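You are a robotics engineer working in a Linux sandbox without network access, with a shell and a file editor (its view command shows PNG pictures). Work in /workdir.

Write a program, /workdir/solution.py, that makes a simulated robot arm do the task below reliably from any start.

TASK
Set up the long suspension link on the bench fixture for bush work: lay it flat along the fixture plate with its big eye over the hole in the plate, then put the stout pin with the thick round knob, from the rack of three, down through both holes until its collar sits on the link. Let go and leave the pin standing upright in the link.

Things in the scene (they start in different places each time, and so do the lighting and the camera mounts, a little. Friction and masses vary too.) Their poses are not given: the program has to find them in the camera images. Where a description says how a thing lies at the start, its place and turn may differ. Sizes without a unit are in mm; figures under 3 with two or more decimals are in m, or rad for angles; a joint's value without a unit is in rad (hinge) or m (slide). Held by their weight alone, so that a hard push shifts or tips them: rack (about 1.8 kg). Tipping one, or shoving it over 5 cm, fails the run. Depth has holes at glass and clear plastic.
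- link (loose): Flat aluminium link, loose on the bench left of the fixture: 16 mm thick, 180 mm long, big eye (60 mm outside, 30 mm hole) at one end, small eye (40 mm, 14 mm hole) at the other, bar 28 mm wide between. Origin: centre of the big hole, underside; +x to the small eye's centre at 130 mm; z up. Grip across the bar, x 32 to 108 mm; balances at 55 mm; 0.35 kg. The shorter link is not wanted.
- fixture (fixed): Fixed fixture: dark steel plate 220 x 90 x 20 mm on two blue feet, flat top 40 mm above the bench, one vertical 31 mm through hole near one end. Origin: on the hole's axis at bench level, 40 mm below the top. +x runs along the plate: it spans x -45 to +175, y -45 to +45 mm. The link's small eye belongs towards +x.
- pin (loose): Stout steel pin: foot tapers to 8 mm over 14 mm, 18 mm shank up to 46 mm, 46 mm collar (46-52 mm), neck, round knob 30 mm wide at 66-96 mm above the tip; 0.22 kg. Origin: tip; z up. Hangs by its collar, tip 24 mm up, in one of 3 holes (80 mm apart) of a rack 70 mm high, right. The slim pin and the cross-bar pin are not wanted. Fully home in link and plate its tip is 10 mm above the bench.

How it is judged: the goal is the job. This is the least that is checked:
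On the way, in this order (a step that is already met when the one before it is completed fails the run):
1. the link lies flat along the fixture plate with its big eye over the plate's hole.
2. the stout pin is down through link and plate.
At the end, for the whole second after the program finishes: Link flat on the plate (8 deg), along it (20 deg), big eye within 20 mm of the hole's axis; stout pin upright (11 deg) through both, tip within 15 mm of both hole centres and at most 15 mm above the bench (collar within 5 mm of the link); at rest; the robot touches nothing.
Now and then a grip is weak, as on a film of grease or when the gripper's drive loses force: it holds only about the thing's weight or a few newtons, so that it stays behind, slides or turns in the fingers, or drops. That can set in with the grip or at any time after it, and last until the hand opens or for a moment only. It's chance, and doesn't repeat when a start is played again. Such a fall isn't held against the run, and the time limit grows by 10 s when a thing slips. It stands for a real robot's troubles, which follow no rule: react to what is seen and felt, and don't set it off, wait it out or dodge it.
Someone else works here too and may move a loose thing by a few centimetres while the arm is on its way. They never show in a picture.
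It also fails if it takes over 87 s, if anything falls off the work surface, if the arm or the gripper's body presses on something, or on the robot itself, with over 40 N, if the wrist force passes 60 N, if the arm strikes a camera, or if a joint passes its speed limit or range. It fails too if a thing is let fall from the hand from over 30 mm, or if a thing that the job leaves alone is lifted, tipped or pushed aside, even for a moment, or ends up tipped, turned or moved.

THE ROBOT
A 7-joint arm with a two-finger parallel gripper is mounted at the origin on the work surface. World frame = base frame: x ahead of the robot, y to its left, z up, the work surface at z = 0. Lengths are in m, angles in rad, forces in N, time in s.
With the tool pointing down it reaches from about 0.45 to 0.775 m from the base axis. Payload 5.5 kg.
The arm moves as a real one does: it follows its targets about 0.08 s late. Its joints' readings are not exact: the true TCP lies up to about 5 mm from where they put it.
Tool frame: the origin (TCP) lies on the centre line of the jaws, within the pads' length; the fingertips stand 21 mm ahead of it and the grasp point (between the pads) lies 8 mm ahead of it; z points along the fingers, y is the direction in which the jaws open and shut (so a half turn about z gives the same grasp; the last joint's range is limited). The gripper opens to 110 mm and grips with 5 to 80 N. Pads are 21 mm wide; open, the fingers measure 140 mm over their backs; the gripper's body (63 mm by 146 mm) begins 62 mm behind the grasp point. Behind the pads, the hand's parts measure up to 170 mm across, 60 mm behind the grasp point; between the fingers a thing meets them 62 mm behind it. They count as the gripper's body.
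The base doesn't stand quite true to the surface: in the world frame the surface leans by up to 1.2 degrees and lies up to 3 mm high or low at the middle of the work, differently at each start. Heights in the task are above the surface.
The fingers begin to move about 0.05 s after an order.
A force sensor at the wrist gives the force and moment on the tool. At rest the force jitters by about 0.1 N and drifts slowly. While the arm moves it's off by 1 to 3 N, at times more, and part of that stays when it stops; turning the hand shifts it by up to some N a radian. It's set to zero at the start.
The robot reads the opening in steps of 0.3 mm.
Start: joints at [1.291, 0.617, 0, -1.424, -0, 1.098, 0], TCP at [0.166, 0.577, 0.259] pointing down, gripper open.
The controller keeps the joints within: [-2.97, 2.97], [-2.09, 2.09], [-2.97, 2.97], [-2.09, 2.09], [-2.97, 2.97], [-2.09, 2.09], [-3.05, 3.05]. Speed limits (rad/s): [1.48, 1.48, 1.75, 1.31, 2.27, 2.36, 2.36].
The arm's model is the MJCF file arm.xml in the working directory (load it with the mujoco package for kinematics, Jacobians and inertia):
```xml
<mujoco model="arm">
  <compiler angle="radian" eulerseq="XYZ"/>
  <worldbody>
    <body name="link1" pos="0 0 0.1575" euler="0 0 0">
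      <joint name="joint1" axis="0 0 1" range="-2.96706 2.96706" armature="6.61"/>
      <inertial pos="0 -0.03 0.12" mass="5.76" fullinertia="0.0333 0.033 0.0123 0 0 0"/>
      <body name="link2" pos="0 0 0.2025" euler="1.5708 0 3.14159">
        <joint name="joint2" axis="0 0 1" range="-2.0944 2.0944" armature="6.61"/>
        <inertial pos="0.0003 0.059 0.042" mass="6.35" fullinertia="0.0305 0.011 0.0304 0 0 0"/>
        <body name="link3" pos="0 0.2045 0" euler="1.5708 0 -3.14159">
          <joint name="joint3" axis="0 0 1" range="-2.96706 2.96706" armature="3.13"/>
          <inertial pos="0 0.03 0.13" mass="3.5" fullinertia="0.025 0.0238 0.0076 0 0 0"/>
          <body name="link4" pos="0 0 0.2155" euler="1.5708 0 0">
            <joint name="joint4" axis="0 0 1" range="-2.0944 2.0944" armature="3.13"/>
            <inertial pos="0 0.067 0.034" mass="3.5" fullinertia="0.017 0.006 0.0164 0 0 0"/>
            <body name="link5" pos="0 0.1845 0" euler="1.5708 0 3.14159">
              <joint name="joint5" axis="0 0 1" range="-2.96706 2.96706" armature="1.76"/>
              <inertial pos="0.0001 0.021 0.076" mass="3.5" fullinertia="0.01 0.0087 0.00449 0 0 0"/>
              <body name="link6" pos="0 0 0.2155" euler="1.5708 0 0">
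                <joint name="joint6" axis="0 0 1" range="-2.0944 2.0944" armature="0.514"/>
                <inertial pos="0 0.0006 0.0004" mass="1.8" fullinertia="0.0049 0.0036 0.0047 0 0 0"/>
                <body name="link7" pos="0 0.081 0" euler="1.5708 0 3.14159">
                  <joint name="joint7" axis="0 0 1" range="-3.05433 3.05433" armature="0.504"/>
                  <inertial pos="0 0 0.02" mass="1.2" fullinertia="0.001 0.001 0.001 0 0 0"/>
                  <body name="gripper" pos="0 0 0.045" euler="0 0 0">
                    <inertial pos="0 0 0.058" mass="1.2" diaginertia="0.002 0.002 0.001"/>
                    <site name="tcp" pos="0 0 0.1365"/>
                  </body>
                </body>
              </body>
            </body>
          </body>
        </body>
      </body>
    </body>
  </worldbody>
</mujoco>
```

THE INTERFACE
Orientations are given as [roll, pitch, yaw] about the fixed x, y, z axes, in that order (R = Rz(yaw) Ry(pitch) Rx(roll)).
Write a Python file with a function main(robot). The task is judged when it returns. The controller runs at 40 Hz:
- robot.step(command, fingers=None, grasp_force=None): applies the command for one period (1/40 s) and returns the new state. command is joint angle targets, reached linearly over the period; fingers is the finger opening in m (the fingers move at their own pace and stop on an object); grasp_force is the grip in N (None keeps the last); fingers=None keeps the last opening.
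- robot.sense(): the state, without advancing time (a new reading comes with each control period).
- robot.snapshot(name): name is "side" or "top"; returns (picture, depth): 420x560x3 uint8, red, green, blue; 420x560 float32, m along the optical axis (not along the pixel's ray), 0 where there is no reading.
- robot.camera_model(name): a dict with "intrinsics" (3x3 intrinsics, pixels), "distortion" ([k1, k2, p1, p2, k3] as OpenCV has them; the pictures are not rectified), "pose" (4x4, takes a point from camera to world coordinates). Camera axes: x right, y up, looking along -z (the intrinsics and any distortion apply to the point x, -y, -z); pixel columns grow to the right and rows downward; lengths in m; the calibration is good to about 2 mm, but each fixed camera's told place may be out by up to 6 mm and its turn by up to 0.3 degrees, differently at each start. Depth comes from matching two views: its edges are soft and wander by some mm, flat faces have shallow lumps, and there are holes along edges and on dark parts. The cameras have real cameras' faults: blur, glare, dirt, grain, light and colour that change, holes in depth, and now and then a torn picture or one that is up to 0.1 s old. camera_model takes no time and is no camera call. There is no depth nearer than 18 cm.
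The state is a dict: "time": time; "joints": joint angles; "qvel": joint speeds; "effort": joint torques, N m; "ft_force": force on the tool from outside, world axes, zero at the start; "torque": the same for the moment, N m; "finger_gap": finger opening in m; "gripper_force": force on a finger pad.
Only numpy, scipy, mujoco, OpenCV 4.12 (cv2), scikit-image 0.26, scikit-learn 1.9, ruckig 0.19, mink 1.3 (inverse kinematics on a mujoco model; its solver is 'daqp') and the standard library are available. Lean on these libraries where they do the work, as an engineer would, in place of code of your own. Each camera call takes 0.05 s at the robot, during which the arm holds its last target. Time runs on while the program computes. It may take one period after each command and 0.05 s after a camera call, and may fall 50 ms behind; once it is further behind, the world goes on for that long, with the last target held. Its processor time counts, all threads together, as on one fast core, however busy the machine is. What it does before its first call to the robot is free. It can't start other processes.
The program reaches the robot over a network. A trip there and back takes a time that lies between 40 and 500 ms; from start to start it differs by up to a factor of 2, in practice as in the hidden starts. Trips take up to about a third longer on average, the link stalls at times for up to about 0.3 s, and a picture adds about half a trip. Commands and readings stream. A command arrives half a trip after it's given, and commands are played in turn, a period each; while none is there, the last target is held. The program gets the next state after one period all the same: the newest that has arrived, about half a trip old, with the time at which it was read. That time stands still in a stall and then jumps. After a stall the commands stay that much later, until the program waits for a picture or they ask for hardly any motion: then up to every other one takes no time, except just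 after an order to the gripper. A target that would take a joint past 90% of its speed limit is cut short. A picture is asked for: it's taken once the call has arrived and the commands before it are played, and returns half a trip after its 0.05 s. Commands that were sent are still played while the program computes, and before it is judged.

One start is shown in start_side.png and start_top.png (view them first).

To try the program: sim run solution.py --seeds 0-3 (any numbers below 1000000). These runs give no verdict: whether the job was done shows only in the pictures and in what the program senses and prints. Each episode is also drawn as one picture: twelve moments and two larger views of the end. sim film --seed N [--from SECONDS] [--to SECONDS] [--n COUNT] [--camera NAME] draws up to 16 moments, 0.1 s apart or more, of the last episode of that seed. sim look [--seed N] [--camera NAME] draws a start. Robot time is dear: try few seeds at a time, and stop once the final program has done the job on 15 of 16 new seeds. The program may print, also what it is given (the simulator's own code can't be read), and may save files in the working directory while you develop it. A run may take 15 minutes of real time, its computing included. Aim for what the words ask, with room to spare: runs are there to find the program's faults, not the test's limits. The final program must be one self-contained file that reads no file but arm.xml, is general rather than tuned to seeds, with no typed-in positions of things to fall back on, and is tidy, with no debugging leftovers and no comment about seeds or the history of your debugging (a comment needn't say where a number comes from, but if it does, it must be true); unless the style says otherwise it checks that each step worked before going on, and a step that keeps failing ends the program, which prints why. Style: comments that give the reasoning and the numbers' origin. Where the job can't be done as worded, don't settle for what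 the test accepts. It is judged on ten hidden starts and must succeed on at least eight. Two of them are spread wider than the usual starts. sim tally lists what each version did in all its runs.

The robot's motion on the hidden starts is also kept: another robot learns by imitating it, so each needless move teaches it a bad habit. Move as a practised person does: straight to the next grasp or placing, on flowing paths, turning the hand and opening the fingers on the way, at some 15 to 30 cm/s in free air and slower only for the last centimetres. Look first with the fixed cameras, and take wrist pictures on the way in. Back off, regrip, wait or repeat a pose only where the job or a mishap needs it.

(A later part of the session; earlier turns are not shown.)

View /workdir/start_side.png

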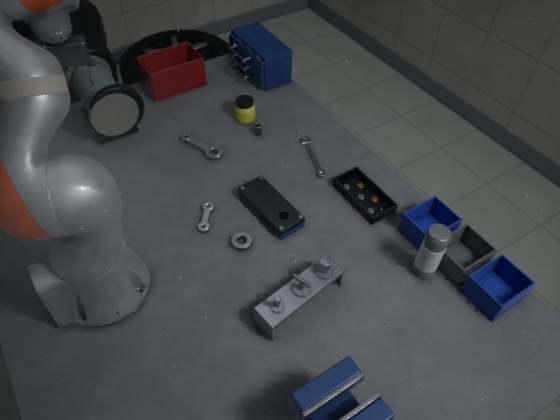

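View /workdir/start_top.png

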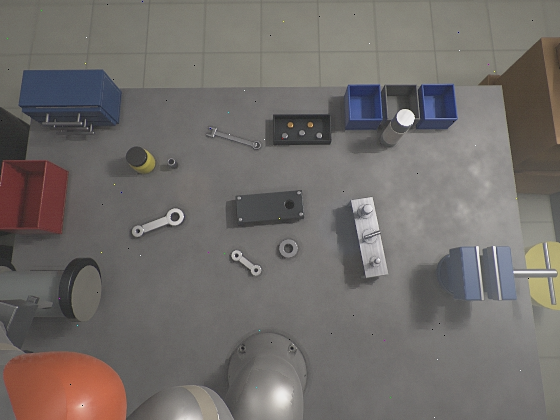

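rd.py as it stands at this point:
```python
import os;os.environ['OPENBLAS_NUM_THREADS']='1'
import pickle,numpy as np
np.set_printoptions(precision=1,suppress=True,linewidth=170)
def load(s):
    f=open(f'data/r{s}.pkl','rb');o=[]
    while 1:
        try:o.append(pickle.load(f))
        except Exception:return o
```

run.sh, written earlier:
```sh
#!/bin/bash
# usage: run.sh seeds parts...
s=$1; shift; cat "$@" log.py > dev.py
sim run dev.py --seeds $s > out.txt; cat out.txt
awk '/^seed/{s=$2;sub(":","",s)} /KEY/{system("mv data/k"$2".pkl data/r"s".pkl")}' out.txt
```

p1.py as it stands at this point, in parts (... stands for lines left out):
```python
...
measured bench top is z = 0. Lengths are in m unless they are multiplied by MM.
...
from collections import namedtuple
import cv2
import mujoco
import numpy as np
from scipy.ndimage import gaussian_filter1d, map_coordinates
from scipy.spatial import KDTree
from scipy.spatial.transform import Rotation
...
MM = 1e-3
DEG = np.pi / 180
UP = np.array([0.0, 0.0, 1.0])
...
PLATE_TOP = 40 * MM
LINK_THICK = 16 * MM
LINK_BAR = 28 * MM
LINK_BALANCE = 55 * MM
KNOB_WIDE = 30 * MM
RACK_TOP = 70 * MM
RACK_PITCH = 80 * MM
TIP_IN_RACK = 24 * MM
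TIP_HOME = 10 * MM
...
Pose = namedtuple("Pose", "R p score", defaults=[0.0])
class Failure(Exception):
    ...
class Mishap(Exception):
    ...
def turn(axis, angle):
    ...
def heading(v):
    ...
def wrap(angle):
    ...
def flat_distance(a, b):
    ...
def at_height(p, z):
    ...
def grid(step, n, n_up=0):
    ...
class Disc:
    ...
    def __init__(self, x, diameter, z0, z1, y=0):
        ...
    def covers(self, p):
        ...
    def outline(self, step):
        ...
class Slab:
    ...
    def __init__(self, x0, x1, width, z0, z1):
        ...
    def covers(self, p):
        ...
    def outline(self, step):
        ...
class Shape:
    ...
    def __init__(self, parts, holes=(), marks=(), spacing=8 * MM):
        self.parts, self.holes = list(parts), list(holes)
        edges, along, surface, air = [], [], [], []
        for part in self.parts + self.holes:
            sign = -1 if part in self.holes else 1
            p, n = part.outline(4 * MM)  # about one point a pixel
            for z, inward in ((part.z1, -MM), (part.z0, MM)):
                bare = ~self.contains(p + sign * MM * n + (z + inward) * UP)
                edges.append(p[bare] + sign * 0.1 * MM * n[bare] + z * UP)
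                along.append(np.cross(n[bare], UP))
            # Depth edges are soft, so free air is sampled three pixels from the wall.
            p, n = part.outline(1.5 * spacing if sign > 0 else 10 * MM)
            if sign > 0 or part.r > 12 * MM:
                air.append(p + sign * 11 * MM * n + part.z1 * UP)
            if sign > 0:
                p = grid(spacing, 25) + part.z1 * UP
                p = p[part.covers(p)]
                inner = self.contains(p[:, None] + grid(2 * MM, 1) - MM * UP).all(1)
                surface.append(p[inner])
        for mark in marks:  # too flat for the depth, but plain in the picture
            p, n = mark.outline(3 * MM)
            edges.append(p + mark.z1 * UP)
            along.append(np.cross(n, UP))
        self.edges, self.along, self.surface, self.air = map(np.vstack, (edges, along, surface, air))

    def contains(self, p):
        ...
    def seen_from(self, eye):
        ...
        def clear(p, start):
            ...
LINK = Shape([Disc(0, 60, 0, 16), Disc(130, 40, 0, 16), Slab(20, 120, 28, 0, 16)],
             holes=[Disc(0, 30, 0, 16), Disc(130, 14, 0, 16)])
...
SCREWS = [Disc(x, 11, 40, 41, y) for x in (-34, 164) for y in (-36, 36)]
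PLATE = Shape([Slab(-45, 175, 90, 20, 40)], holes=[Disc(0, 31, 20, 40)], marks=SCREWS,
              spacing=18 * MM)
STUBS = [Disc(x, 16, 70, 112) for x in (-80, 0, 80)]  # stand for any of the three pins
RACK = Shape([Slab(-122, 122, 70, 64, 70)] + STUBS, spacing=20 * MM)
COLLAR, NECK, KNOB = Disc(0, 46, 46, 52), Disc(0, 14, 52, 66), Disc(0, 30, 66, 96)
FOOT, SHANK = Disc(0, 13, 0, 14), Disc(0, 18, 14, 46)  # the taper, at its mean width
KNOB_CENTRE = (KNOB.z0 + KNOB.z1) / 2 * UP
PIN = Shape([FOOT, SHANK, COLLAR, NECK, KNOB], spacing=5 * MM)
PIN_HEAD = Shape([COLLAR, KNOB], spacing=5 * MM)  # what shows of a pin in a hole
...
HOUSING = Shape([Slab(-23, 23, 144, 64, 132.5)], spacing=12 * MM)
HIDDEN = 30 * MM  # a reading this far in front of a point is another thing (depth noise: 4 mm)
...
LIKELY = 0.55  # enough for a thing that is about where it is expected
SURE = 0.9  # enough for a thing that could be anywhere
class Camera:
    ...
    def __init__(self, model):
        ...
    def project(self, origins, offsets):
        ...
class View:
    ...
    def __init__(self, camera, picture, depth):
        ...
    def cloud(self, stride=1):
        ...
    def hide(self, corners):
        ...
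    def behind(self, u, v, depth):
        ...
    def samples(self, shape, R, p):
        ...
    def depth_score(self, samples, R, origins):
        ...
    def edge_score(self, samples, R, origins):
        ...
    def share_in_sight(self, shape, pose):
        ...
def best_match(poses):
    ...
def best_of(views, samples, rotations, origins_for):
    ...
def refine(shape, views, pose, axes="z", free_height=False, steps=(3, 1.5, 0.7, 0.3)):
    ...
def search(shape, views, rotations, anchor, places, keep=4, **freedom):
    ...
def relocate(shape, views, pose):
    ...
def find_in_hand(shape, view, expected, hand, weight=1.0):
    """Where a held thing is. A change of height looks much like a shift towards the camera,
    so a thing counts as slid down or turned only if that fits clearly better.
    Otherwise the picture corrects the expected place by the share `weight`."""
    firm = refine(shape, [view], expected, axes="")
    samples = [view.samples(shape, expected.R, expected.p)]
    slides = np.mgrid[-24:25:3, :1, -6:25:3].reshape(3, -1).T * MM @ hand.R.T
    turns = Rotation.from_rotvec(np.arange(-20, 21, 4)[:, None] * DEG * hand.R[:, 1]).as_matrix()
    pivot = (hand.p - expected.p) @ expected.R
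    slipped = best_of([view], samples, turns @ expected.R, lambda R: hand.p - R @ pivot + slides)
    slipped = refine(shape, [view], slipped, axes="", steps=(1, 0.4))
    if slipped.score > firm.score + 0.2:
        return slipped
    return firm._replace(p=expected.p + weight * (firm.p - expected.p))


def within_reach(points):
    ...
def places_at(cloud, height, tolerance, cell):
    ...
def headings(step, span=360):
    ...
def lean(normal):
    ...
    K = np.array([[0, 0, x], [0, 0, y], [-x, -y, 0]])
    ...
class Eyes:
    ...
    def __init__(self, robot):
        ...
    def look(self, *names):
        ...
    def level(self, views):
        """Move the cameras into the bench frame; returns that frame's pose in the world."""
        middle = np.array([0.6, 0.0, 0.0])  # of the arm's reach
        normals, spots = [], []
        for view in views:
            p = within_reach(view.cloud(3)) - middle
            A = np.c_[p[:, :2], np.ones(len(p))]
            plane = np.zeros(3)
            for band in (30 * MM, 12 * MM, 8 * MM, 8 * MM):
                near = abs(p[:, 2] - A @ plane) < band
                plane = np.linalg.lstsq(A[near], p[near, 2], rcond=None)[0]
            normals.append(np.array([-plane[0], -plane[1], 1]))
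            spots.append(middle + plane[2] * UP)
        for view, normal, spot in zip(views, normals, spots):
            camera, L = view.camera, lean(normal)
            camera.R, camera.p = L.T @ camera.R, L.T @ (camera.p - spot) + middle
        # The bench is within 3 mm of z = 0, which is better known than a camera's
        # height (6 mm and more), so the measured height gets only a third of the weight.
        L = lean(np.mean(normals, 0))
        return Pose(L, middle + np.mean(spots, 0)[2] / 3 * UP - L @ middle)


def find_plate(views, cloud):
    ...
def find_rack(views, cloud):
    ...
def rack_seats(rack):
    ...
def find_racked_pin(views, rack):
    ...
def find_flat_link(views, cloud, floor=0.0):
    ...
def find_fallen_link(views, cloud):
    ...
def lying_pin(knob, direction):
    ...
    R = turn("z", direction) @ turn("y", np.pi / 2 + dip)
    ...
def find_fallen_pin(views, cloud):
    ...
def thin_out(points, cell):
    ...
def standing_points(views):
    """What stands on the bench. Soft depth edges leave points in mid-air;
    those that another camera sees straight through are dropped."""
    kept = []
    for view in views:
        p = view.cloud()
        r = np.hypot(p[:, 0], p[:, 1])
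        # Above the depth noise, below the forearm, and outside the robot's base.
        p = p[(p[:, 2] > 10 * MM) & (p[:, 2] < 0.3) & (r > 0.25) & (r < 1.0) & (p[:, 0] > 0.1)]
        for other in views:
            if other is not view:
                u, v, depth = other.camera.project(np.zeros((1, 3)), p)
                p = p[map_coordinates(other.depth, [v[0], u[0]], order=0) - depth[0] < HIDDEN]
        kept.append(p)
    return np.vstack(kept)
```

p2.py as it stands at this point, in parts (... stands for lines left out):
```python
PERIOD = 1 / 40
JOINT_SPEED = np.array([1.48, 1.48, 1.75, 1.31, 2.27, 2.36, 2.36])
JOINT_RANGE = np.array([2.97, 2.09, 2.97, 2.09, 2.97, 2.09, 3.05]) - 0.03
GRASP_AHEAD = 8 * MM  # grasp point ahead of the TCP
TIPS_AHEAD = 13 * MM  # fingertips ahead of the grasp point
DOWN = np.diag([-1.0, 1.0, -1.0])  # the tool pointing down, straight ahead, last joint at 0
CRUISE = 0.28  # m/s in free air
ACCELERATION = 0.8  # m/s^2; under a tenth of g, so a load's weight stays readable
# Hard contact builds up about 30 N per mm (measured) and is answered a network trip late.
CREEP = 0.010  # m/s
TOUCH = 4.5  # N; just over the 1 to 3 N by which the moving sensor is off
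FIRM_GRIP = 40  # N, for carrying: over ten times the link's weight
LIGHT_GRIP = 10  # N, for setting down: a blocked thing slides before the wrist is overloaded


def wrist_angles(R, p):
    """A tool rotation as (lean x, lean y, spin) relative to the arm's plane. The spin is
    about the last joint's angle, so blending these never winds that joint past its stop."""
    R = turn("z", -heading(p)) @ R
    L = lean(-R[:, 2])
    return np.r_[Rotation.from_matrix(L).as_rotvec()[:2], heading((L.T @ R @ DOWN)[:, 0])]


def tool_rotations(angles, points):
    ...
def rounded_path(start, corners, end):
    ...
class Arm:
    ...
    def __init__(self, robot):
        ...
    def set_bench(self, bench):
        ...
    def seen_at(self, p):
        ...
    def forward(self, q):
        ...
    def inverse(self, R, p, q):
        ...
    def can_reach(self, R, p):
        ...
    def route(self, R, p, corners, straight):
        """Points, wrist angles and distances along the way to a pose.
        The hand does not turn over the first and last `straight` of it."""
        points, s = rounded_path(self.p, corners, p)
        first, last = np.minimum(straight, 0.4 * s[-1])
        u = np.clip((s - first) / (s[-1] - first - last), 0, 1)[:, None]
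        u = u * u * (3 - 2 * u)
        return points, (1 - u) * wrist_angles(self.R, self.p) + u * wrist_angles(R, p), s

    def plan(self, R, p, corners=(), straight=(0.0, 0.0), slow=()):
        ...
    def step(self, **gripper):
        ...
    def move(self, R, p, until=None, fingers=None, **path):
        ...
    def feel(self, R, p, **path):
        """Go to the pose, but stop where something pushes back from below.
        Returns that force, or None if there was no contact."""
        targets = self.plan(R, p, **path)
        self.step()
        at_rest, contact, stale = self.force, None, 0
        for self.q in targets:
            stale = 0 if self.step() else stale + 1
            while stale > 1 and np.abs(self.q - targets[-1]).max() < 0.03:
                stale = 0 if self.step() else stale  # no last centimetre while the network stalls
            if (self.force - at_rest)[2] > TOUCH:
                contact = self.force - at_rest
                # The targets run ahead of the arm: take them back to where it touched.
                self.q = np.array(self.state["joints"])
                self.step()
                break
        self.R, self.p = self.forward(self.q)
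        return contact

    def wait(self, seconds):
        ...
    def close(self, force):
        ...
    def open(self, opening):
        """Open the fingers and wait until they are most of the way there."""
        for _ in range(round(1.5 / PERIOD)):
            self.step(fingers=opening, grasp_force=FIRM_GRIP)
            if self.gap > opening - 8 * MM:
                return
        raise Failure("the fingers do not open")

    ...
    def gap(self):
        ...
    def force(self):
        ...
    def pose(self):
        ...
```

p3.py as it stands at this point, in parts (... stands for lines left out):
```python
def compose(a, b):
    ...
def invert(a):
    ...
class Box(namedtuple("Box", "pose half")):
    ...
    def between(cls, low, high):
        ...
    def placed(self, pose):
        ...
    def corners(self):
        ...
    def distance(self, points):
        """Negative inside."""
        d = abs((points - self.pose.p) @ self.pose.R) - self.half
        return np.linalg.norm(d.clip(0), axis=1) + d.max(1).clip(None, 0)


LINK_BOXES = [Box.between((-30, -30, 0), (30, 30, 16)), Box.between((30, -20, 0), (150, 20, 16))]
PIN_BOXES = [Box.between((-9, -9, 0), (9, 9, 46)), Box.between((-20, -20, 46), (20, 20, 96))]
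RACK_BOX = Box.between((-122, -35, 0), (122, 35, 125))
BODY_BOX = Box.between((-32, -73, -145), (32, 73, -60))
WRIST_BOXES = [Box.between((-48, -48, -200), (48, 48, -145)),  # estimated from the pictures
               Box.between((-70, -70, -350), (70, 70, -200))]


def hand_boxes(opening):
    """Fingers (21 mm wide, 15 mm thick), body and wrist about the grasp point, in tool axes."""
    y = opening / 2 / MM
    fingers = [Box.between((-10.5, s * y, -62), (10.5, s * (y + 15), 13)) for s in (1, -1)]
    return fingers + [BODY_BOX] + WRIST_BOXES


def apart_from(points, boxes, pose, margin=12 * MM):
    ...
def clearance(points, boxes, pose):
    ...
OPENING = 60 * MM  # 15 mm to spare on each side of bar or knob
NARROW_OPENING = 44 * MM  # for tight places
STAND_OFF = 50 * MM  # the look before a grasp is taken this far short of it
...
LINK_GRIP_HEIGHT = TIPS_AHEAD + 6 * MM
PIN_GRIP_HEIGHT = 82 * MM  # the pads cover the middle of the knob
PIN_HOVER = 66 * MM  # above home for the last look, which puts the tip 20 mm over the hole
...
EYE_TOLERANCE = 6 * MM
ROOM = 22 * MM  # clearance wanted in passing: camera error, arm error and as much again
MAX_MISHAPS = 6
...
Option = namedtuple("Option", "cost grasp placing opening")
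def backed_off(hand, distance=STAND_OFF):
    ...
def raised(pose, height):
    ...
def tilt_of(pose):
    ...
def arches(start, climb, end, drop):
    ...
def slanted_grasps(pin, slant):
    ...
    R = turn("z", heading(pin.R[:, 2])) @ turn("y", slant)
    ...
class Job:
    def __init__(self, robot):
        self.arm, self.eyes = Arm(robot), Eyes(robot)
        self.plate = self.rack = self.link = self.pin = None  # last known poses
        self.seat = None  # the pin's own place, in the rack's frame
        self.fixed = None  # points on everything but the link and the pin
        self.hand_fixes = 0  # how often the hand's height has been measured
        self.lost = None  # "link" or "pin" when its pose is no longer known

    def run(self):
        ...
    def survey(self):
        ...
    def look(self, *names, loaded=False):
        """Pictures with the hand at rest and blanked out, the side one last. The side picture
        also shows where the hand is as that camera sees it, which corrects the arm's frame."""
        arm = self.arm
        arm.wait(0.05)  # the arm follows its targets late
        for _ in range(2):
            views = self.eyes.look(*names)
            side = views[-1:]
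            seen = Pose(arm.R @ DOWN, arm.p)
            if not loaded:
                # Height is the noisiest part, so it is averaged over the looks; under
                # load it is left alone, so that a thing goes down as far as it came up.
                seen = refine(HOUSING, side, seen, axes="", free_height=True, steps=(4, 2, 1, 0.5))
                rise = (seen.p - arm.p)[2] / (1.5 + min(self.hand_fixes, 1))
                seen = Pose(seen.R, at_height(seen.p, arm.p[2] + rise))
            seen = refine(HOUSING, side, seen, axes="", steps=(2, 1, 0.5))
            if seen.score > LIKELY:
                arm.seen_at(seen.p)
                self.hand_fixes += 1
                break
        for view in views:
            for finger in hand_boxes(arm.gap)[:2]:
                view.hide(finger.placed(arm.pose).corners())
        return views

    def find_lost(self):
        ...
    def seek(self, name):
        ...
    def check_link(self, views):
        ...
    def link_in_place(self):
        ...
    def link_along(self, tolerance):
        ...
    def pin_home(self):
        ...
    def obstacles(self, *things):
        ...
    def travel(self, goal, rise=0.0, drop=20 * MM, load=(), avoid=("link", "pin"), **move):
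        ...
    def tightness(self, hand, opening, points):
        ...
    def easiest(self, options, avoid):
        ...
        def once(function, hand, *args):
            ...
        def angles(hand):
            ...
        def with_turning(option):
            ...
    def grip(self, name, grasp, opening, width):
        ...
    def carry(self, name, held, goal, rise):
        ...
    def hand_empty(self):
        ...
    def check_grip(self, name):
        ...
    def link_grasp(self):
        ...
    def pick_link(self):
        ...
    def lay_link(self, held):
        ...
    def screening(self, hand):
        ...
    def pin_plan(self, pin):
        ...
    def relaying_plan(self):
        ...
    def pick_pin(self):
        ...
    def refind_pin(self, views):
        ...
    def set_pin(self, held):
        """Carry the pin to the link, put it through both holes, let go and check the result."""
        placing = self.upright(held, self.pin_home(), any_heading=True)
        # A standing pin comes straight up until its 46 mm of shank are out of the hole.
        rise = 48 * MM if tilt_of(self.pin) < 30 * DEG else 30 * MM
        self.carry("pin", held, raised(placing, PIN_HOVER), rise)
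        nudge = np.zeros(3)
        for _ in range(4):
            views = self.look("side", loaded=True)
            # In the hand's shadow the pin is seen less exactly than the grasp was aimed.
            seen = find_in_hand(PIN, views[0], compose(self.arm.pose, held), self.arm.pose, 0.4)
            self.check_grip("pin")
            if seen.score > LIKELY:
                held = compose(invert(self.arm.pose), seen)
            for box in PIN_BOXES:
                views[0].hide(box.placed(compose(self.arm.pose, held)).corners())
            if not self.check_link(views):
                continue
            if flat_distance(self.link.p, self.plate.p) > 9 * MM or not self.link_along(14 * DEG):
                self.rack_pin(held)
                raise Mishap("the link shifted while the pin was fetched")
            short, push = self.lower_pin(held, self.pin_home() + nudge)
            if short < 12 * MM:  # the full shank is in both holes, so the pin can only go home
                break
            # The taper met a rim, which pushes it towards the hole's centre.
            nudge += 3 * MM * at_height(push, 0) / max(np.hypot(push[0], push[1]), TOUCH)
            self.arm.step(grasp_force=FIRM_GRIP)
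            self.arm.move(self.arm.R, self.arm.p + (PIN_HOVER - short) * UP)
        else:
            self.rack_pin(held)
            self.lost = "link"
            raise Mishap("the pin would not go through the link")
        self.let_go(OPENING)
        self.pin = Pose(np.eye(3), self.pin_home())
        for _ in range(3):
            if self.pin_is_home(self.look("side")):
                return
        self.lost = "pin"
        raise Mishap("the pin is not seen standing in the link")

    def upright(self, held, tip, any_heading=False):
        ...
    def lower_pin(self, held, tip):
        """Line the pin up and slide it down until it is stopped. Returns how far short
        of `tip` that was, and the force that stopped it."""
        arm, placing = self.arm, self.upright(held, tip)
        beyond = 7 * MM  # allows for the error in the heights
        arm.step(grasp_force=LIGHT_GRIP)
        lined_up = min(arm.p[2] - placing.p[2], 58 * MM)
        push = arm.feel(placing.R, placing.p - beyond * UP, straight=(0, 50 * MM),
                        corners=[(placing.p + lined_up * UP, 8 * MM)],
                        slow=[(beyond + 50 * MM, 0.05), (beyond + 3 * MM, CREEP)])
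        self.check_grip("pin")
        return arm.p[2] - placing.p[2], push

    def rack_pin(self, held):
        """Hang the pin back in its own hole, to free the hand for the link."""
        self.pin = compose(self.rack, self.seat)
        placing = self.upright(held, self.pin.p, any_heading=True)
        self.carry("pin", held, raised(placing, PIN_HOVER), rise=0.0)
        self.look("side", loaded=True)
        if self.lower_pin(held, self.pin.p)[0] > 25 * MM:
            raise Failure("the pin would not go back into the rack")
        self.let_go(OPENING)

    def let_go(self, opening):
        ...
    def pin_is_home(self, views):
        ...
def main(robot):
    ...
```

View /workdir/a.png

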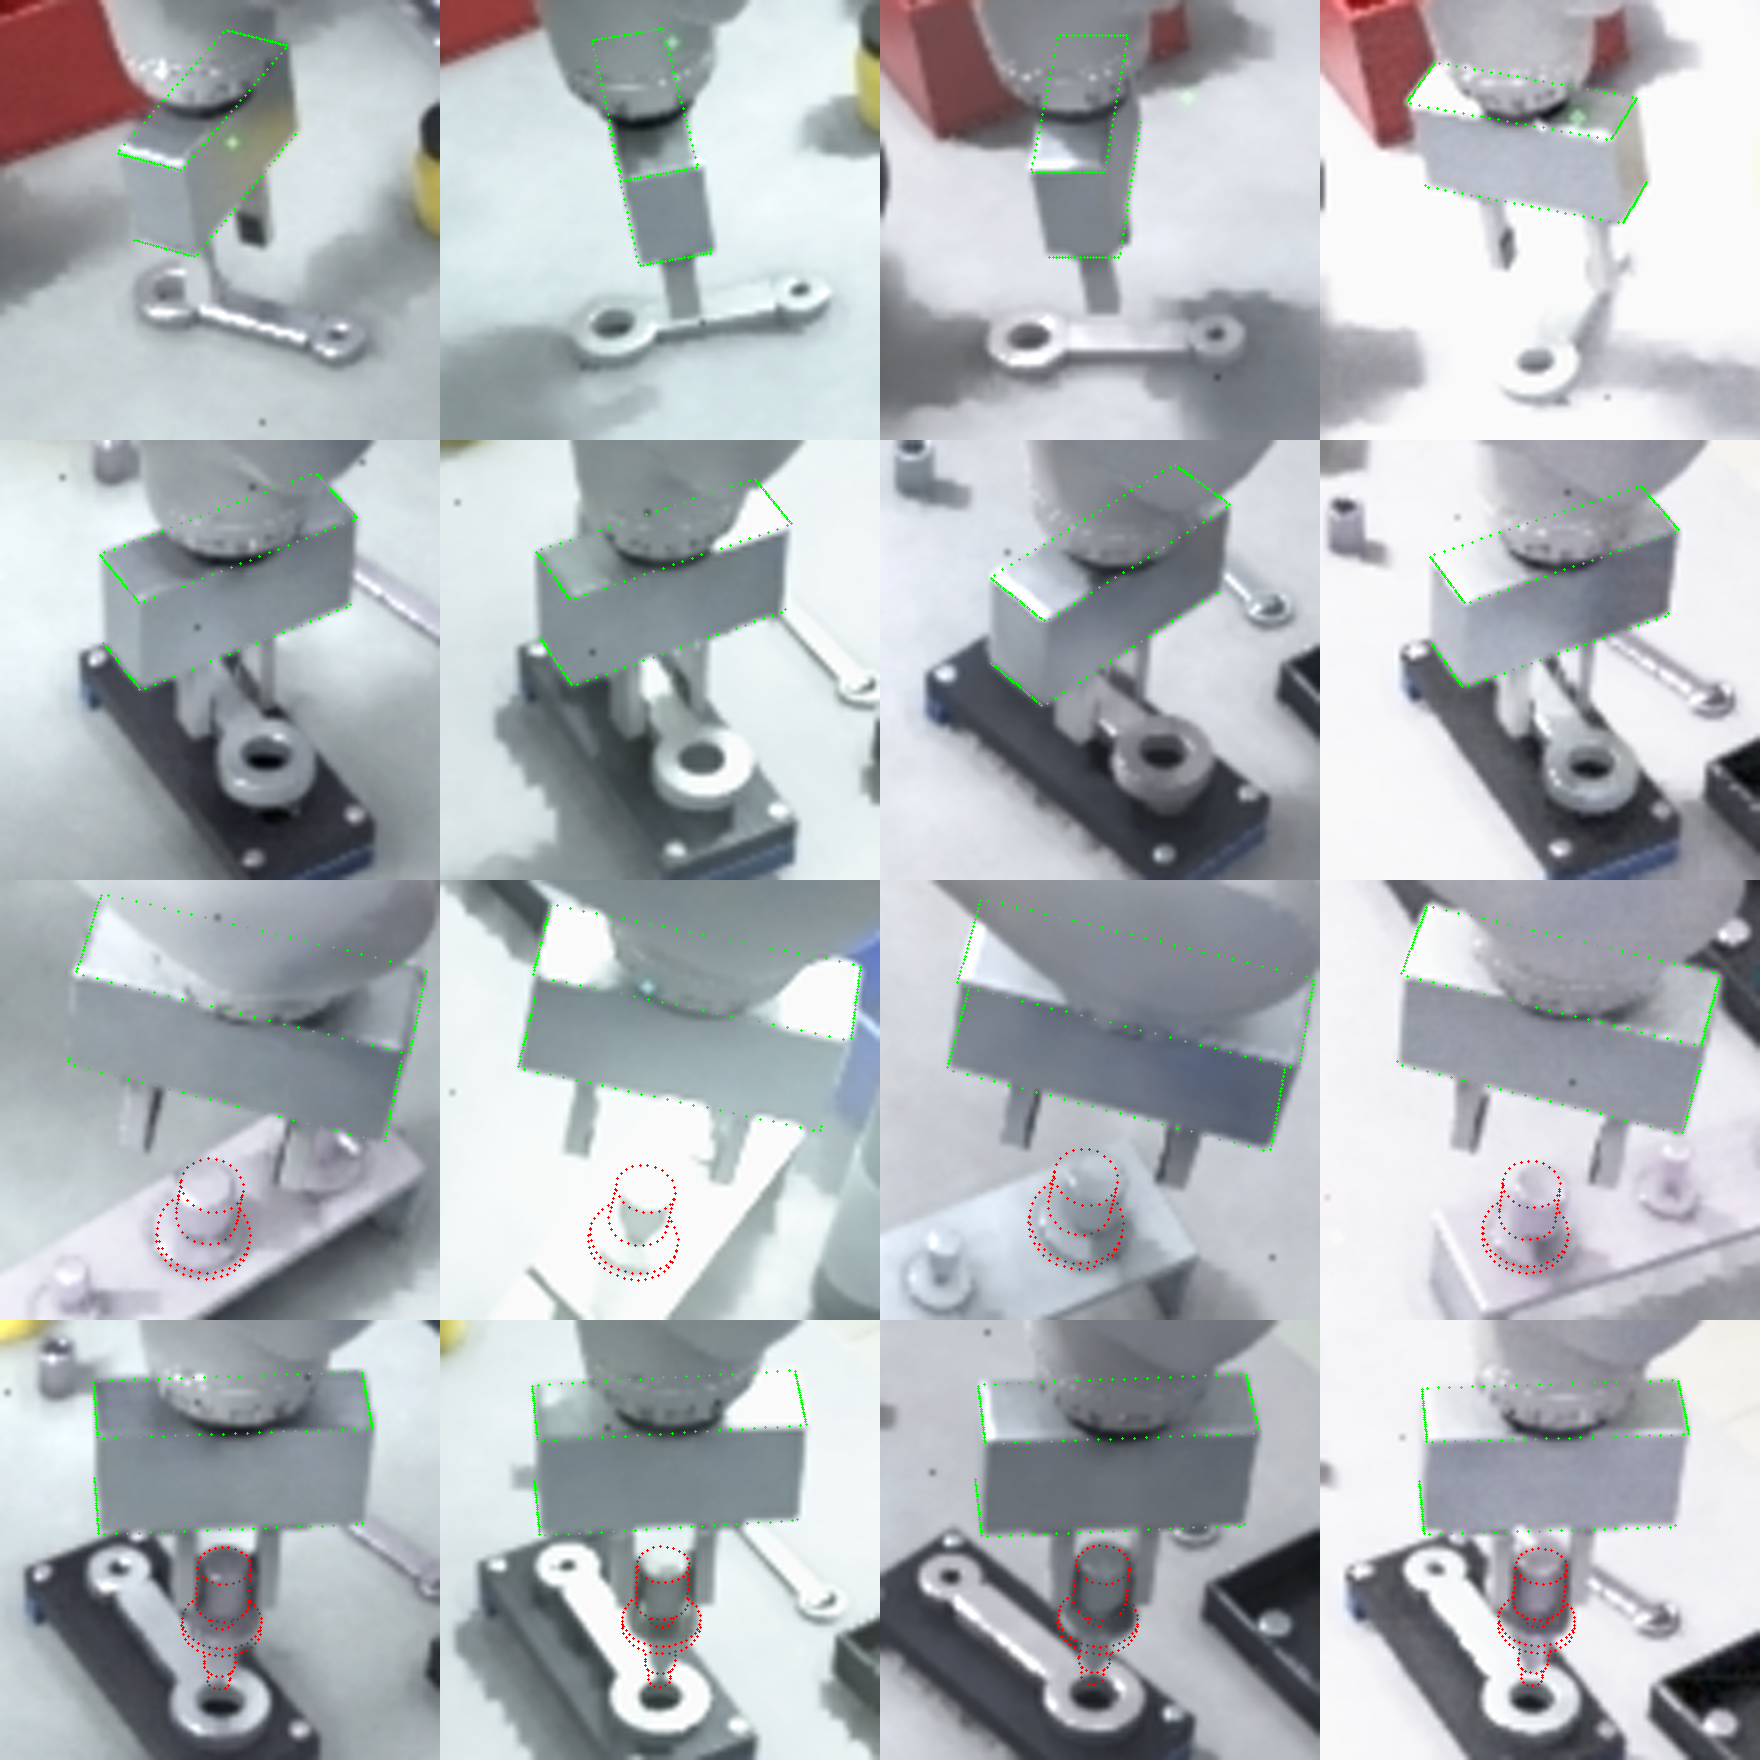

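```bash
cd /workdir; python - <<'E'
s=open('p1.py').read()
s=s.replace('''            if sign > 0:
                p = grid''','''            if part.z1 - part.z0 > 50 * MM:  # walls this tall show in the depth too
                surface += [p + 0.1 * MM * n + z * UP for z in np.linspace(part.z0, part.z1, 6)[1:-1]]
            if sign > 0:
                p = grid''')
s=s.replace("firm.score + 0.2:","firm.score + 0.35:")
open('p1.py','w').write(s)
s=open('p2.py').read()
s=s.replace("self.step(fingers=opening, grasp_force=FIRM_GRIP)","self.step(fingers=opening)")
s=s.replace('''        Returns that force, or None if there was no contact."""''','''        Returns the Contact, or None if there was none."""''')
s=s.replace('''                contact = self.force - at_rest
                # The targets run ahead of the arm: take them back to where it touched.
                self.q = np.array(self.state["joints"])
''','''                # The targets run ahead of the arm: take them back to where it touched.
                ahead, self.q = self.q, np.array(self.state["joints"])
                contact = Contact(self.force - at_rest,
                                  (self.forward(self.q)[1] - self.forward(ahead)[1])[2])
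''')
s=s.replace('''

def wrist_angles''','''
# The force that was felt, and how far below that place the arm had already been sent.
Contact = namedtuple("Contact", "force overrun")


def wrist_angles''')
open('p2.py','w').write(s)
s=open('p3.py').read()
a=s.index("            seen = Pose(arm.R @ DOWN, arm.p)");b=s.index("        for view in views:\n            for finger")
s=s[:a]+'''            side[0].hide(arm.p + FLANGE @ arm.R.T)
            seen = refine(HOUSING, side, Pose(arm.R @ DOWN, arm.p), axes="", free_height=True,
                          steps=(4, 2, 1, 0.5))
            if seen.score > LIKELY:
                # Height is the noisiest part, so the median of all looks is used; under
                # load it is left alone, so that a thing goes down as far as it came up.
                self.height_errors = np.append(self.height_errors, (seen.p - arm.p)[2])
                rise = 0.0 if loaded else np.median(self.height_errors)
                self.height_errors -= rise
                ray = seen.p - side[0].camera.p
                p = seen.p + ray * (arm.p[2] + rise - seen.p[2]) / ray[2]
                arm.seen_at(refine(HOUSING, side, Pose(seen.R, p), axes="", steps=(1, 0.5)).p)
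                break
'''+s[b:]
s=s.replace("self.hand_fixes = 0  # how often the hand's height has been measured","self.height_errors = np.zeros(1)  # of the hand, per look; the joints' reading counts as one")
s=s.replace('''

def hand_boxes''','''# Outline of the round flange, which covers part of the housing.
FLANGE = np.vstack([Disc(0, 84, 0, 0).outline(15 * MM)[0] - z * MM * UP for z in (140, 200)])


def hand_boxes''').replace("(70, 70, -200))]\n\n# Out","(70, 70, -200))]\n# Out")
s=s.replace("short, push = self.lower_pin","short, contact = self.lower_pin")
s=s.replace('''            # The taper met a rim, which pushes it towards the hole's centre.
            nudge += 3 * MM * at_height(push, 0) / max(np.hypot(push[0], push[1]), TOUCH)
            self.arm.step(grasp_force=FIRM_GRIP)
''','''            # If the taper met a rim, that pushes it towards the hole's centre.
            sideways = at_height(contact.force, 0)
            if np.linalg.norm(sideways) > 0.5 * contact.force[2]:
                nudge += 3 * MM * sideways / np.linalg.norm(sideways)
            # The stopped pin has slid up in the light grip.
            held = Pose(held.R, held.p + contact.overrun * held.R[:, 2])
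''')
s=s.replace('''        push = arm.feel(placing.R, placing.p - beyond * UP, straight=(0, 50 * MM),
                        corners=[(placing.p + lined_up * UP, 8 * MM)],
                        slow=[(beyond + 50 * MM, 0.05), (beyond + 3 * MM, CREEP)])''','''        contact = arm.feel(placing.R, placing.p - beyond * UP, straight=(0, beyond + 48 * MM),
                           corners=[(placing.p + lined_up * UP, 8 * MM)],
                           slow=[(beyond + 50 * MM, 0.05), (beyond + 5 * MM, CREEP)])''').replace("placing.p[2], push","placing.p[2], contact")
s=s.replace('''        self.pin = compose(self.rack, self.seat)
''','''        self.pin = compose(self.rack, self.seat)
        self.arm.step(grasp_force=FIRM_GRIP)
''')
open('p3.py','w').write(s)
s=open('p2.py').read()
s=s.replace("np.minimum(straight, 0.4 * s[-1])","np.array(straight) * min(1, 0.8 * s[-1] / (sum(straight) + 1e-9))")
open('p2.py','w').write(s)
E
cat > mkinj.py <<'E'
from rd import *
import sys
D={}
for a in sys.argv[1:]:
    sd,n,t=a.split(':');m=pickle.load(open(f'data/r{sd}.pkl','rb'))[1]
    D[int(abs(m['top']['pose'][0][3])*1e8)%1000000]=(int(n),float(t))
open('inj.py','w').write(f'''

_main0=main
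class _Inj:
    def __init__(s,r):
        s.r=r;s.n,s.t={D}.get(int(abs(r.camera_model('top')['pose'][0][3])*1e8)%1000000,(0,0));s.c=0;s.k=0;s.f=None
    def __getattr__(s,n):return getattr(s.r,n)
    def step(s,q,**k):
        if k.get('fingers') is not None:s.f=k['fingers']
        if k.get('fingers')==0: s.c+=1;s.k=0
        s.k+=1
        if s.c==s.n and s.f==0:
            if s.k==int(s.t*40):k['fingers']=.036;print('INJECT')
            if s.k==int(s.t*40)+7:k['fingers']=0.
        return s.r.step(q,**k)
def main(robot):_main0(_Inj(robot))
''')
E
python mkinj.py 0:1:0.35 1:1:1.5 2:1:2.2 3:2:0.35 4:2:1.3 5:2:1.6; ./run.sh 0-5 p1.py p2.py p3.py dbg.py inj.py | grep -vE "KEY|feel None|survey"
```

```text
seed 0: ran (16.47 s, 0.37 s of it while the program computed)
  peaks (forces smoothed over 0.04 s; joint_speed as a share of its limit): {'wrist_N': 19.07, 'joint_speed': 0.34}
  printed:
         arch 242 [297, 89] 69 [ 0.   0.  51.8]
    3.3 seen_at [-6. -4. -1.]
    3.3 relocate link [0.6 0.8 0. ] yaw 2 tilt 0 s=1.24
         arch 19 [74, 94] 74 [-0.  -0.  87.8]
    INJECT
    6.9 seen_at [0.4 3.6 0. ]
    6.9 find_in_hand [  0.3   0.  -15.8] yaw 76 tilt 4 s=1.64
    7.5 feel Contact(force=array([-1.2,  1.3, 10.1]), overrun=np.float64(0.0013466983293694695)) left [-0.   0.4 31.4]
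         arch 73 [88, 176] 156 [ 0.   0.  72.1]
    9.4 seen_at [ 1.3 -0.3 -0.5]
    9.4 relocate link [0.3 1.5 0. ] yaw -0 tilt 0 s=1.67
    9.5 relocate rack [ 3.4 -4.1  0. ] yaw 1 tilt 0 s=1.38
    9.5 refind_pin [ 1.9 -3.2  0. ] yaw 0 tilt 0 s=0.82
         arch 106 [179, 178] 158 [-0.  -0.  76.9]
    12.1 seen_at [-0.5 -1.   0. ]
    12.1 find_in_hand [1.6 2.8 0. ] yaw 20 tilt 0 s=1.17
    12.1 relocate link [-0.7 -0.7  0. ] yaw 0 tilt 0 s=1.30
    14.1 feel Contact(force=array([-1.3,  1.3,  6.2]), overrun=np.float64(0.0013153100357271297)) left [-0.1  0.   6.8]
    15.1 seen_at [-0.6  2.5  0.3]
    15.1 pin_is_home [104, 51, 49, 25]
    Done: the link lies on the fixture and the pin stands in it.
seed 1: ran (31.52 s, 2.81 s of it while the program computed)
  peaks (forces smoothed over 0.04 s; joint_speed as a share of its limit): {'wrist_N': 21.51, 'joint_speed': 0.7}
  printed:
         arch 242 [297, 297, 89] 69 [  0.    0.  -56.7]
    3.4 seen_at [-5.1 -3.8 -0.3]
    3.4 relocate link [ 1.3 -1.2  0. ] yaw 1 tilt 0 s=1.13
         arch 19 [74, 94] 74 [ 0.  -0.  90.3]
    INJECT
    At 6.5 s: the link slipped out of the fingers.
    7.4 seen_at [-2.2  0.7  0.3]
    8.0 seek [369.  244.1   0. ] yaw 32 tilt 0 s=1.06
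    8.5 seen_at [0.5 1.1 0.4]
    9.1 seek [ 731.4 -387.3   40. ] yaw -2 tilt 0 s=0.67
    9.6 seen_at [-0.2 -0.9  0.4]
    10.2 seek [798.3 211.2   0. ] yaw -115 tilt 0 s=0.49
         arch 89 [144, 300] 300 [ 0.   0.  58.5]
    12.8 seen_at [ 2.5 -4.   0. ]
    13.1 seek [370.8 245.1   0. ] yaw 38 tilt 0 s=1.43
    13.6 seen_at [-1.4 -0.4  0. ]
    13.8 seek [371.3 244.9   0. ] yaw 38 tilt 0 s=1.43
         arch 300 [300, 89] 69 [0.  0.  4.4]
    16.1 seen_at [-1.8  3.6 -0. ]
    16.1 relocate link [-1.1 -0.3  0. ] yaw -1 tilt 0 s=1.07
         arch 19 [74, 94] 74 [-0.  -0.  90.3]
    19.4 seen_at [-0.2  1.7  0. ]
    19.4 find_in_hand [-1.3 -1.1  0. ] yaw 103 tilt 0 s=1.31
    20.2 feel Contact(force=array([-2.5,  0. ,  8.7]), overrun=np.float64(0.0019292576549802543)) left [-0.1 -0.   6.4]
         arch 59 [99, 176] 156 [ 0.   0.  72.9]
    23.2 seen_at [2.3 3.4 0.3]
    23.2 relocate link [2.  2.4 0. ] yaw 0 tilt 0 s=1.50
    23.3 relocate rack [-1.9 -1.1  0. ] yaw -0 tilt 0 s=1.19
    23.3 refind_pin [-0.9 -1.   0. ] yaw 0 tilt 0 s=1.11
         arch 106 [234, 178] 158 [ 0.  0. 74.]
    26.8 seen_at [-2. -4.  0.]
    26.8 find_in_hand [-0.4  2.1  0. ] yaw 40 tilt 0 s=0.85
    26.8 relocate link [-2. -3.  0.] yaw -1 tilt 0 s=1.33
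    29.0 feel Contact(force=array([-2. , -0. , 14.6]), overrun=np.float64(0.001957168743861426)) left [-0.1 -0.   5.7]
    30.2 seen_at [ 1. -1.  0.]
    30.2 pin_is_home [88, 45, 36, 1]
    Done: the link lies on the fixture and the pin stands in it.
seed 2: ran (29.05 s, 2.23 s of it while the program computed)
  peaks (forces smoothed over 0.04 s; joint_speed as a share of its limit): {'wrist_N': 18.96, 'joint_speed': 0.65}; upsets: ['link was moved 19 mm at 2.5 s']
  printed:
         arch 243 [298, 298, 89] 69 [0. 0. 4.]
    3.6 seen_at [-0.3 -0.1 -0.5]
    3.6 relocate link [16.4 -9.1  0. ] yaw -2 tilt 0 s=1.03
         arch 19 [74, 94] 74 [-0.  -0.  91.6]
    INJECT
    At 7.6 s: the link slipped out of the fingers.
    8.4 seen_at [1.5 3.  0. ]
    9.0 seek [483.6 160.5   0. ] yaw -129 tilt 0 s=0.51
    9.5 seen_at [ 2.2 -1.1 -0.3]
    10.1 seek [ 493.7 -121.6   40. ] yaw 17 tilt 0 s=0.61
         arch 82 [137, 300] 300 [ 0.   0.  91.2]
    12.7 seen_at [-1.3 -3.9  0.3]
    13.0 seek [524.3 -94.1  40. ] yaw 80 tilt 0 s=1.49
    13.5 seen_at [0.5 0.5 0. ]
    13.7 seek [524.7 -93.8  40. ] yaw 80 tilt 0 s=1.61
         arch 300 [300, 129] 109 [ 0.   0.  84.7]
    15.9 seen_at [-2.   3.2 -0. ]
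    15.9 relocate link [-1.2 -0.   0. ] yaw -2 tilt 0 s=1.54
         arch 59 [99, 94] 74 [-0.  -0.  91.6]
    18.6 seen_at [ 0.2 -0.   0. ]
    18.6 find_in_hand [ 0.7 -0.4  0. ] yaw 78 tilt 0 s=1.47
    19.5 feel Contact(force=array([-2.7,  1.1, 15.8]), overrun=np.float64(0.0017566814467901357)) left [-0.1  0.   6. ]
         arch 59 [99, 176] 156 [ 0.   0.  86.8]
    21.6 seen_at [0.5 1.  0. ]
    21.6 relocate link [0.2 1.1 0. ] yaw -0 tilt 0 s=1.57
    21.7 relocate rack [-0.3  0.   0. ] yaw 0 tilt 0 s=1.47
    21.7 refind_pin [-0.8 -1.3  0. ] yaw 0 tilt 0 s=1.01
         arch 106 [194, 178] 158 [-0.   0.  79.3]
    24.5 seen_at [-2.  -1.4 -0. ]
    24.5 find_in_hand [1.  1.3 0. ] yaw -0 tilt 0 s=1.25
    24.5 relocate link [-1.7 -1.2  0. ] yaw 1 tilt 0 s=1.41
    26.5 feel Contact(force=array([-2.9,  0.8, 15.2]), overrun=np.float64(0.00179383730626545)) left [-0.1  0.   6.2]
    27.7 seen_at [0.5 1.1 0.5]
    27.7 pin_is_home [102, 46, 51, 24]
    Done: the link lies on the fixture and the pin stands in it.
seed 3: ran (18.26 s, 0.37 s of it while the program computed)
  peaks (forces smoothed over 0.04 s; joint_speed as a share of its limit): {'wrist_N': 20.65, 'joint_speed': 0.7}; upsets: ['link was moved 25 mm at 1.8 s']
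  printed:
         arch 260 [315, 89] 69 [  0.    0.  -74.3]
    3.4 seen_at [ 2.5  0.5 -1. ]
    3.4 relocate link [-12.5  21.9   0. ] yaw -0 tilt 0 s=1.11
         arch 19 [74, 94] 74 [-0.   0.  91.4]
    7.7 seen_at [-1.9  1.6  0. ]
    7.7 find_in_hand [0.8 1.4 0. ] yaw 92 tilt 0 s=1.22
    8.6 feel Contact(force=array([-1.7,  0. ,  5.1]), overrun=np.float64(0.0014213612537375478)) left [-0.1 -0.   5.1]
         arch 58 [98, 176] 156 [ 0.   0.  87.8]
    11.0 seen_at [-1.2  1.3  0. ]
    11.0 relocate link [-2.2 -3.4  0. ] yaw -0 tilt 0 s=1.67
    11.1 relocate rack [0.8 0.5 0. ] yaw -1 tilt 0 s=1.39
    11.1 refind_pin [ 0.8  0.2 -0. ] yaw 0 tilt 0 s=0.93
         arch 106 [209, 178] 158 [-0.   0.  64.6]
    INJECT
    14.1 seen_at [-1.2 -2.2 -0. ]
    14.1 find_in_hand [  2.9   1.2 -12. ] yaw 0 tilt 0 s=1.01
    14.1 relocate link [0.  1.9 0. ] yaw -0 tilt 0 s=1.47
    15.8 feel Contact(force=array([-1.2, -0.3, 11.2]), overrun=np.float64(0.001428384550567638)) left [-0.1 -0.   8. ]
    16.9 seen_at [-1. -1.  1.]
    16.9 pin_is_home [94, 45, 53, 20]
    Done: the link lies on the fixture and the pin stands in it.
seed 4: ran (32.22 s, 3.95 s of it while the program computed)
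  peaks (forces smoothed over 0.04 s; joint_speed as a share of its limit): {'wrist_N': 20.04, 'joint_speed': 0.7}
  printed:
         arch 246 [276, 276, 89] 69 [  0.    0.  -36.6]
    3.3 seen_at [-9.4 -8.5 -1.8]
    3.3 relocate link [-3.8  0.4  0. ] yaw 0 tilt 0 s=0.83
         arch 19 [59, 94] 74 [ 0.  -0.  84.3]
    7.5 seen_at [1.9 6.6 0. ]
    7.5 find_in_hand [-2.3  1.1 -0. ] yaw 78 tilt 0 s=1.11
    8.3 feel Contact(force=array([-1.3,  0.7,  8.9]), overrun=np.float64(0.001545193811616788)) left [-0.1  0.   6.2]
         arch 59 [99, 176] 156 [ 0.   0.  67.1]
    10.6 seen_at [-0.6  0.4 -1.9]
    10.6 relocate link [2.2 1.  0. ] yaw -1 tilt 0 s=1.55
    10.7 relocate rack [-3.3 -0.3  0. ] yaw -0 tilt 0 s=1.15
    10.7 refind_pin [-1.8  1.6 -0. ] yaw 0 tilt 0 s=0.87
         arch 106 [209, 209, 178] 158 [ 0.   0.  71.2]
    INJECT
    At 13.2 s: the pin slipped out of the fingers.
    13.9 seen_at [ 2.3 -2.8 -0.1]
    14.0 relocate link [-1.5 -0.7  0. ] yaw -0 tilt 0 s=1.35
    14.2 seek [ 587.3 -121.5   10. ] yaw 0 tilt 0 s=inf
    14.6 seen_at [-4.8  3.1  0. ]
    14.7 relocate link [0. 0. 0.] yaw -0 tilt 0 s=1.29
    14.9 seek [ 587.4 -121.5   10. ] yaw 0 tilt 0 s=inf
         arch 162 [162, 162] 142 [ 0.   0.  71.7]
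    15.9 seen_at [ 4.6 -0.5  0. ]
    15.9 relocate link [-0.   1.1  0. ] yaw -0 tilt 0 s=1.36
    15.9 refind_pin [ 0.  -1.5  0. ] yaw 0 tilt 0 s=0.59
    At 18.1 s: the fingers shut to 1 mm on the pin.
    18.5 seen_at [-1.   0.4 -0.2]
    18.6 relocate link [ 0.  -0.7  0. ] yaw -0 tilt 0 s=1.35
    18.8 seek [ 804.3 -273.    67.7] yaw 102 tilt 105 s=0.92
    19.2 seen_at [-1.   0.5  0. ]
    19.3 relocate link [-1.3  0.1  0. ] yaw -0 tilt 0 s=1.35
    19.6 seek [ 809.2 -274.3   63.7] yaw 101 tilt 103 s=0.87
    19.9 seen_at [0. 0. 0.]
    20.0 relocate link [1.1 0.9 0. ] yaw 0 tilt 0 s=1.22
    20.3 seek [ 806.7 -274.6   63.2] yaw 98 tilt 103 s=0.89
         arch 142 [197, 300] 300 [ 0.   0.  71.8]
    22.9 seen_at [ 6.  -2.8  0. ]
    22.9 relocate link [ 2.1 -0.5  0. ] yaw 1 tilt 0 s=1.49
    23.2 seek [ 373.5 -207.6   31.9] yaw 134 tilt 100 s=0.81
    23.6 seen_at [-0.4 -3.1  0.1]
    23.7 relocate link [ 0.2 -0.7  0. ] yaw 1 tilt 0 s=1.49
    24.0 seek [ 575.3 -113.    10. ] yaw 0 tilt 0 s=inf
    24.4 seen_at [-3.  0.  0.]
    24.5 relocate link [-0.   0.7  0. ] yaw -0 tilt 0 s=1.50
    24.7 seek [ 574.6 -113.4   10. ] yaw 0 tilt 0 s=inf
         arch 300 [300, 162] 142 [ 0.   0.  71.2]
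    27.1 seen_at [-1.5  3.5  0. ]
    27.1 relocate link [-2.2 -0.4  0. ] yaw -1 tilt 0 s=1.21
    27.1 refind_pin [-4.4 -4.4  0. ] yaw 0 tilt 0 s=0.61
    At 29.3 s: the fingers shut to 1 mm on the pin.
    29.7 seen_at [-0.3  1.7  0. ]
    29.8 relocate link [0.3 0.  0. ] yaw 0 tilt 0 s=1.29
    30.1 seek [ 805.4 -274.5   65.6] yaw 99 tilt 105 s=0.98
    30.4 seen_at [ 0.8 -0.7  0. ]
    30.5 relocate link [0.7 1.  0. ] yaw -0 tilt 0 s=1.38
    30.8 seek [ 805.5 -271.5   65.7] yaw 99 tilt 107 s=0.92
    Stopped: the pin lies where the hand cannot get at it.
seed 5: stopped at 39.22 s: the program stopped with an error, or used up its computing time (39.22 s, 4.61 s of it while the program computed)
  peaks (forces smoothed over 0.04 s; joint_speed as a share of its limit): {'wrist_N': 15.99, 'joint_speed': 0.57}
  printed:
    Traceback (most recent call last):
      File "/workdir/dev.py", line 1424, in main
        _main(_Rec(robot))
        ~~~~~^^^^^^^^^^^^^
      File "/workdir/dev.py", line 1406, in main
        def main(robot):_main0(_Inj(robot))
                        ~~~~~~^^^^^^^^^^^^^
      File "/workdir/dev.py", line 1360, in main
        Job(robot).run()
        ~~~~~~~~~~~~~~^^
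      File "/workdir/dev.py", line 872, in run
        self.set_pin(self.pick_pin())
                     ~~~~~~~~~~~~~^^
      File "/workdir/dev.py", line 1231, in pick_pin
        views = self.look()
      File "/workdir/dev.py", line 917, in look
        views = self.eyes.look(*names)
      File "/workdir/dev.py", line 400, in look
        return [View(self.cameras[n], *self.robot.snapshot(n)) for n in names or self.cameras]
                                       ~~~~~~~~~~~~~~~~~~~^^^
      File "/workdir/dev.py", line 1422, in snapshot
        o=s.r.snapshot(n); s.w('snap',n,o,globals().get('X')); return o
                           ~~~^^^^^^^^^^^^^^^^^^^^^^^^^^^^^^^
      File "/workdir/dev.py", line 1416, in w
        def w(s,*a): _pk.dump(a,s.f); s.f.flush()
                     ~~~~~~~~^^^^^^^
    OSError: [Errno 27] File too large
         arch 241 [271, 271, 169] 69 [ 0.   0.  -0.6]
    3.2 seen_at [-5.5  1.6 -1.3]
    3.2 relocate link [0.3 0.6 0. ] yaw -2 tilt 0 s=1.07
         arch 19 [59, 94] 74 [-0.  -0.  79.6]
    7.1 seen_at [ 0.4 -0.3  0. ]
    7.1 find_in_hand [ 1.2 -2.3  0. ] yaw 84 tilt 0 s=1.42
    7.9 feel Contact(force=array([-0.6, -0.1,  7.9]), overrun=np.float64(0.0017263100429033493)) left [-0.1  0.   6.4]
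         arch 59 [99, 176] 156 [ 0.   0.  67.4]
    10.6 seen_at [ 3.8 -1.2 -0. ]
    10.6 relocate link [1.7 2.7 0. ] yaw -0 tilt 0 s=1.84
    10.7 relocate rack [ 4.7 -0.3  0. ] yaw -0 tilt 0 s=1.17
    10.7 refind_pin [ 4.9 -2.4  0. ] yaw 0 tilt 0 s=0.89
         arch 106 [194, 178] 158 [-0.   0.  60.3]
    INJECT
    At 13.6 s: the pin slipped out of the fingers.
    14.4 seen_at [-3.2 -2.2  1.3]
    14.4 relocate link [-1.7 -1.4  0. ] yaw 1 tilt 0 s=1.34
    14.7 seek [666.5 -14.9  10. ] yaw 0 tilt 0 s=inf
    15.2 seen_at [ 2.   1.9 -0.7]
    15.2 relocate link [0.7 0.  0. ] yaw -0 tilt 0 s=1.32
    15.5 seek [665.7 -14.3  10. ] yaw 0 tilt 0 s=inf
         arch 165 [165, 162] 142 [ 0.   0.  61.2]
    16.5 seen_at [-1.   0.  -0.5]
    16.5 relocate link [-0.4  0.7  0. ] yaw 0 tilt 0 s=1.35
    16.5 refind_pin [-0.7 -0.7  0. ] yaw 0 tilt 0 s=0.59
    At 18.7 s: the fingers shut to 1 mm on the pin.
    19.2 seen_at [ 0.1  0.4 -0.1]
    19.2 relocate link [-0.1 -0.8  0. ] yaw 0 tilt 0 s=1.35
    19.5 seek [ 639.6 -137.6   31.9] yaw 91 tilt 100 s=0.84
    19.9 seen_at [0. 0. 0.]
    20.0 relocate link [-0.4  0.7  0. ] yaw -0 tilt 0 s=1.27
    20.2 seek [ 642.2 -137.8   31.9] yaw 89 tilt 100 s=0.83
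         arch 142 [197, 300] 300 [ 0.   0.  61.3]
    23.0 seen_at [-0.3 -1.   0.1]
    23.1 relocate link [1.6 0.3 0. ] yaw -0 tilt 0 s=1.67
    23.4 seek [663.5 -13.   10. ] yaw 0 tilt 0 s=inf
    23.8 seen_at [ 1.2 -0.9  0.1]
    23.9 relocate link [-0.7 -0.6  0. ] yaw -1 tilt 0 s=1.67
    24.1 seek [664.  -12.2  10. ] yaw 0 tilt 0 s=inf
         arch 300 [300, 162] 142 [ 0.   0.  61.1]
    26.7 seen_at [-1.1  2.3 -0.1]
    26.7 relocate link [-0.7 -0.1  0. ] yaw 1 tilt 0 s=1.29
    26.7 refind_pin [ 1.5 -2.3  0. ] yaw 0 tilt 0 s=0.54
    At 29.0 s: the fingers shut to 1 mm on the pin.
    29.5 seen_at [-0.4 -0.3  0.1]
    29.5 relocate link [0.8 0.  0. ] yaw -0 tilt 0 s=1.35
    29.8 seek [ 641.  -137.6   31.9] yaw 91 tilt 100 s=0.85
    30.2 seen_at [ 0.7 -0.8 -0.1]
    30.3 relocate link [ 0.1 -0.4  0. ] yaw 0 tilt 0 s=1.34
    30.6 seek [665.1 -14.7  10. ] yaw 0 tilt 0 s=inf
    31.0 seen_at [-0.1  0.3 -0.1]
    31.1 relocate link [-0.6  0.4  0. ] yaw 0 tilt 0 s=1.36
    31.4 seek [665.4 -14.2  10. ] yaw 0 tilt 0 s=inf
         arch 142 [157, 162] 142 [ 0.   0.  61.2]
    32.6 seen_at [0.5 2.  0. ]
    32.6 relocate link [ 0.9 -0.7  0. ] yaw 0 tilt 0 s=1.35
    32.6 refind_pin [0. 0. 0.] yaw 0 tilt 0 s=0.77
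    At 34.8 s: the fingers shut to 1 mm on the pin.
    35.3 seen_at [-1.  -1.3  0. ]
    35.4 relocate link [-0.9  0.7  0. ] yaw -0 tilt 0 s=1.29
    35.6 seek [666.  -14.5  10. ] yaw 0 tilt 0 s=inf
    36.0 seen_at [-0.3  1.6  0. ]
    36.1 relocate link [-0.9  0.3  0. ] yaw -0 tilt 0 s=1.32
    36.4 seek [ 637.7 -137.2   31.9] yaw 95 tilt 100 s=0.78
    36.8 seen_at [-0.2 -0.6  0. ]
    36.9 relocate link [ 1. -0.  0.] yaw 0 tilt 0 s=1.34
    37.2 seek [665.1 -14.3  10. ] yaw 0 tilt 0 s=inf
    37.6 seen_at [ 0.1 -0.8  0.1]
    37.7 relocate link [ 0.4 -0.5  0. ] yaw -0 tilt 0 s=1.37
    38.0 seek [665.2 -14.   10. ] yaw 0 tilt 0 s=inf
         arch 142 [157, 162] 142 [ 0.   0.  61.2]
seed 0 drawn, picture: /workdir/pics/film_34_0.png
seed 1 drawn, picture: /workdir/pics/film_34_1.png
seed 2 drawn, picture: /workdir/pics/film_34_2.png
seed 3 drawn, picture: /workdir/pics/film_34_3.png
seed 4 drawn, picture: /workdir/pics/film_34_4.png
seed 5 drawn, picture: /workdir/pics/film_34_5.png
6 run
```

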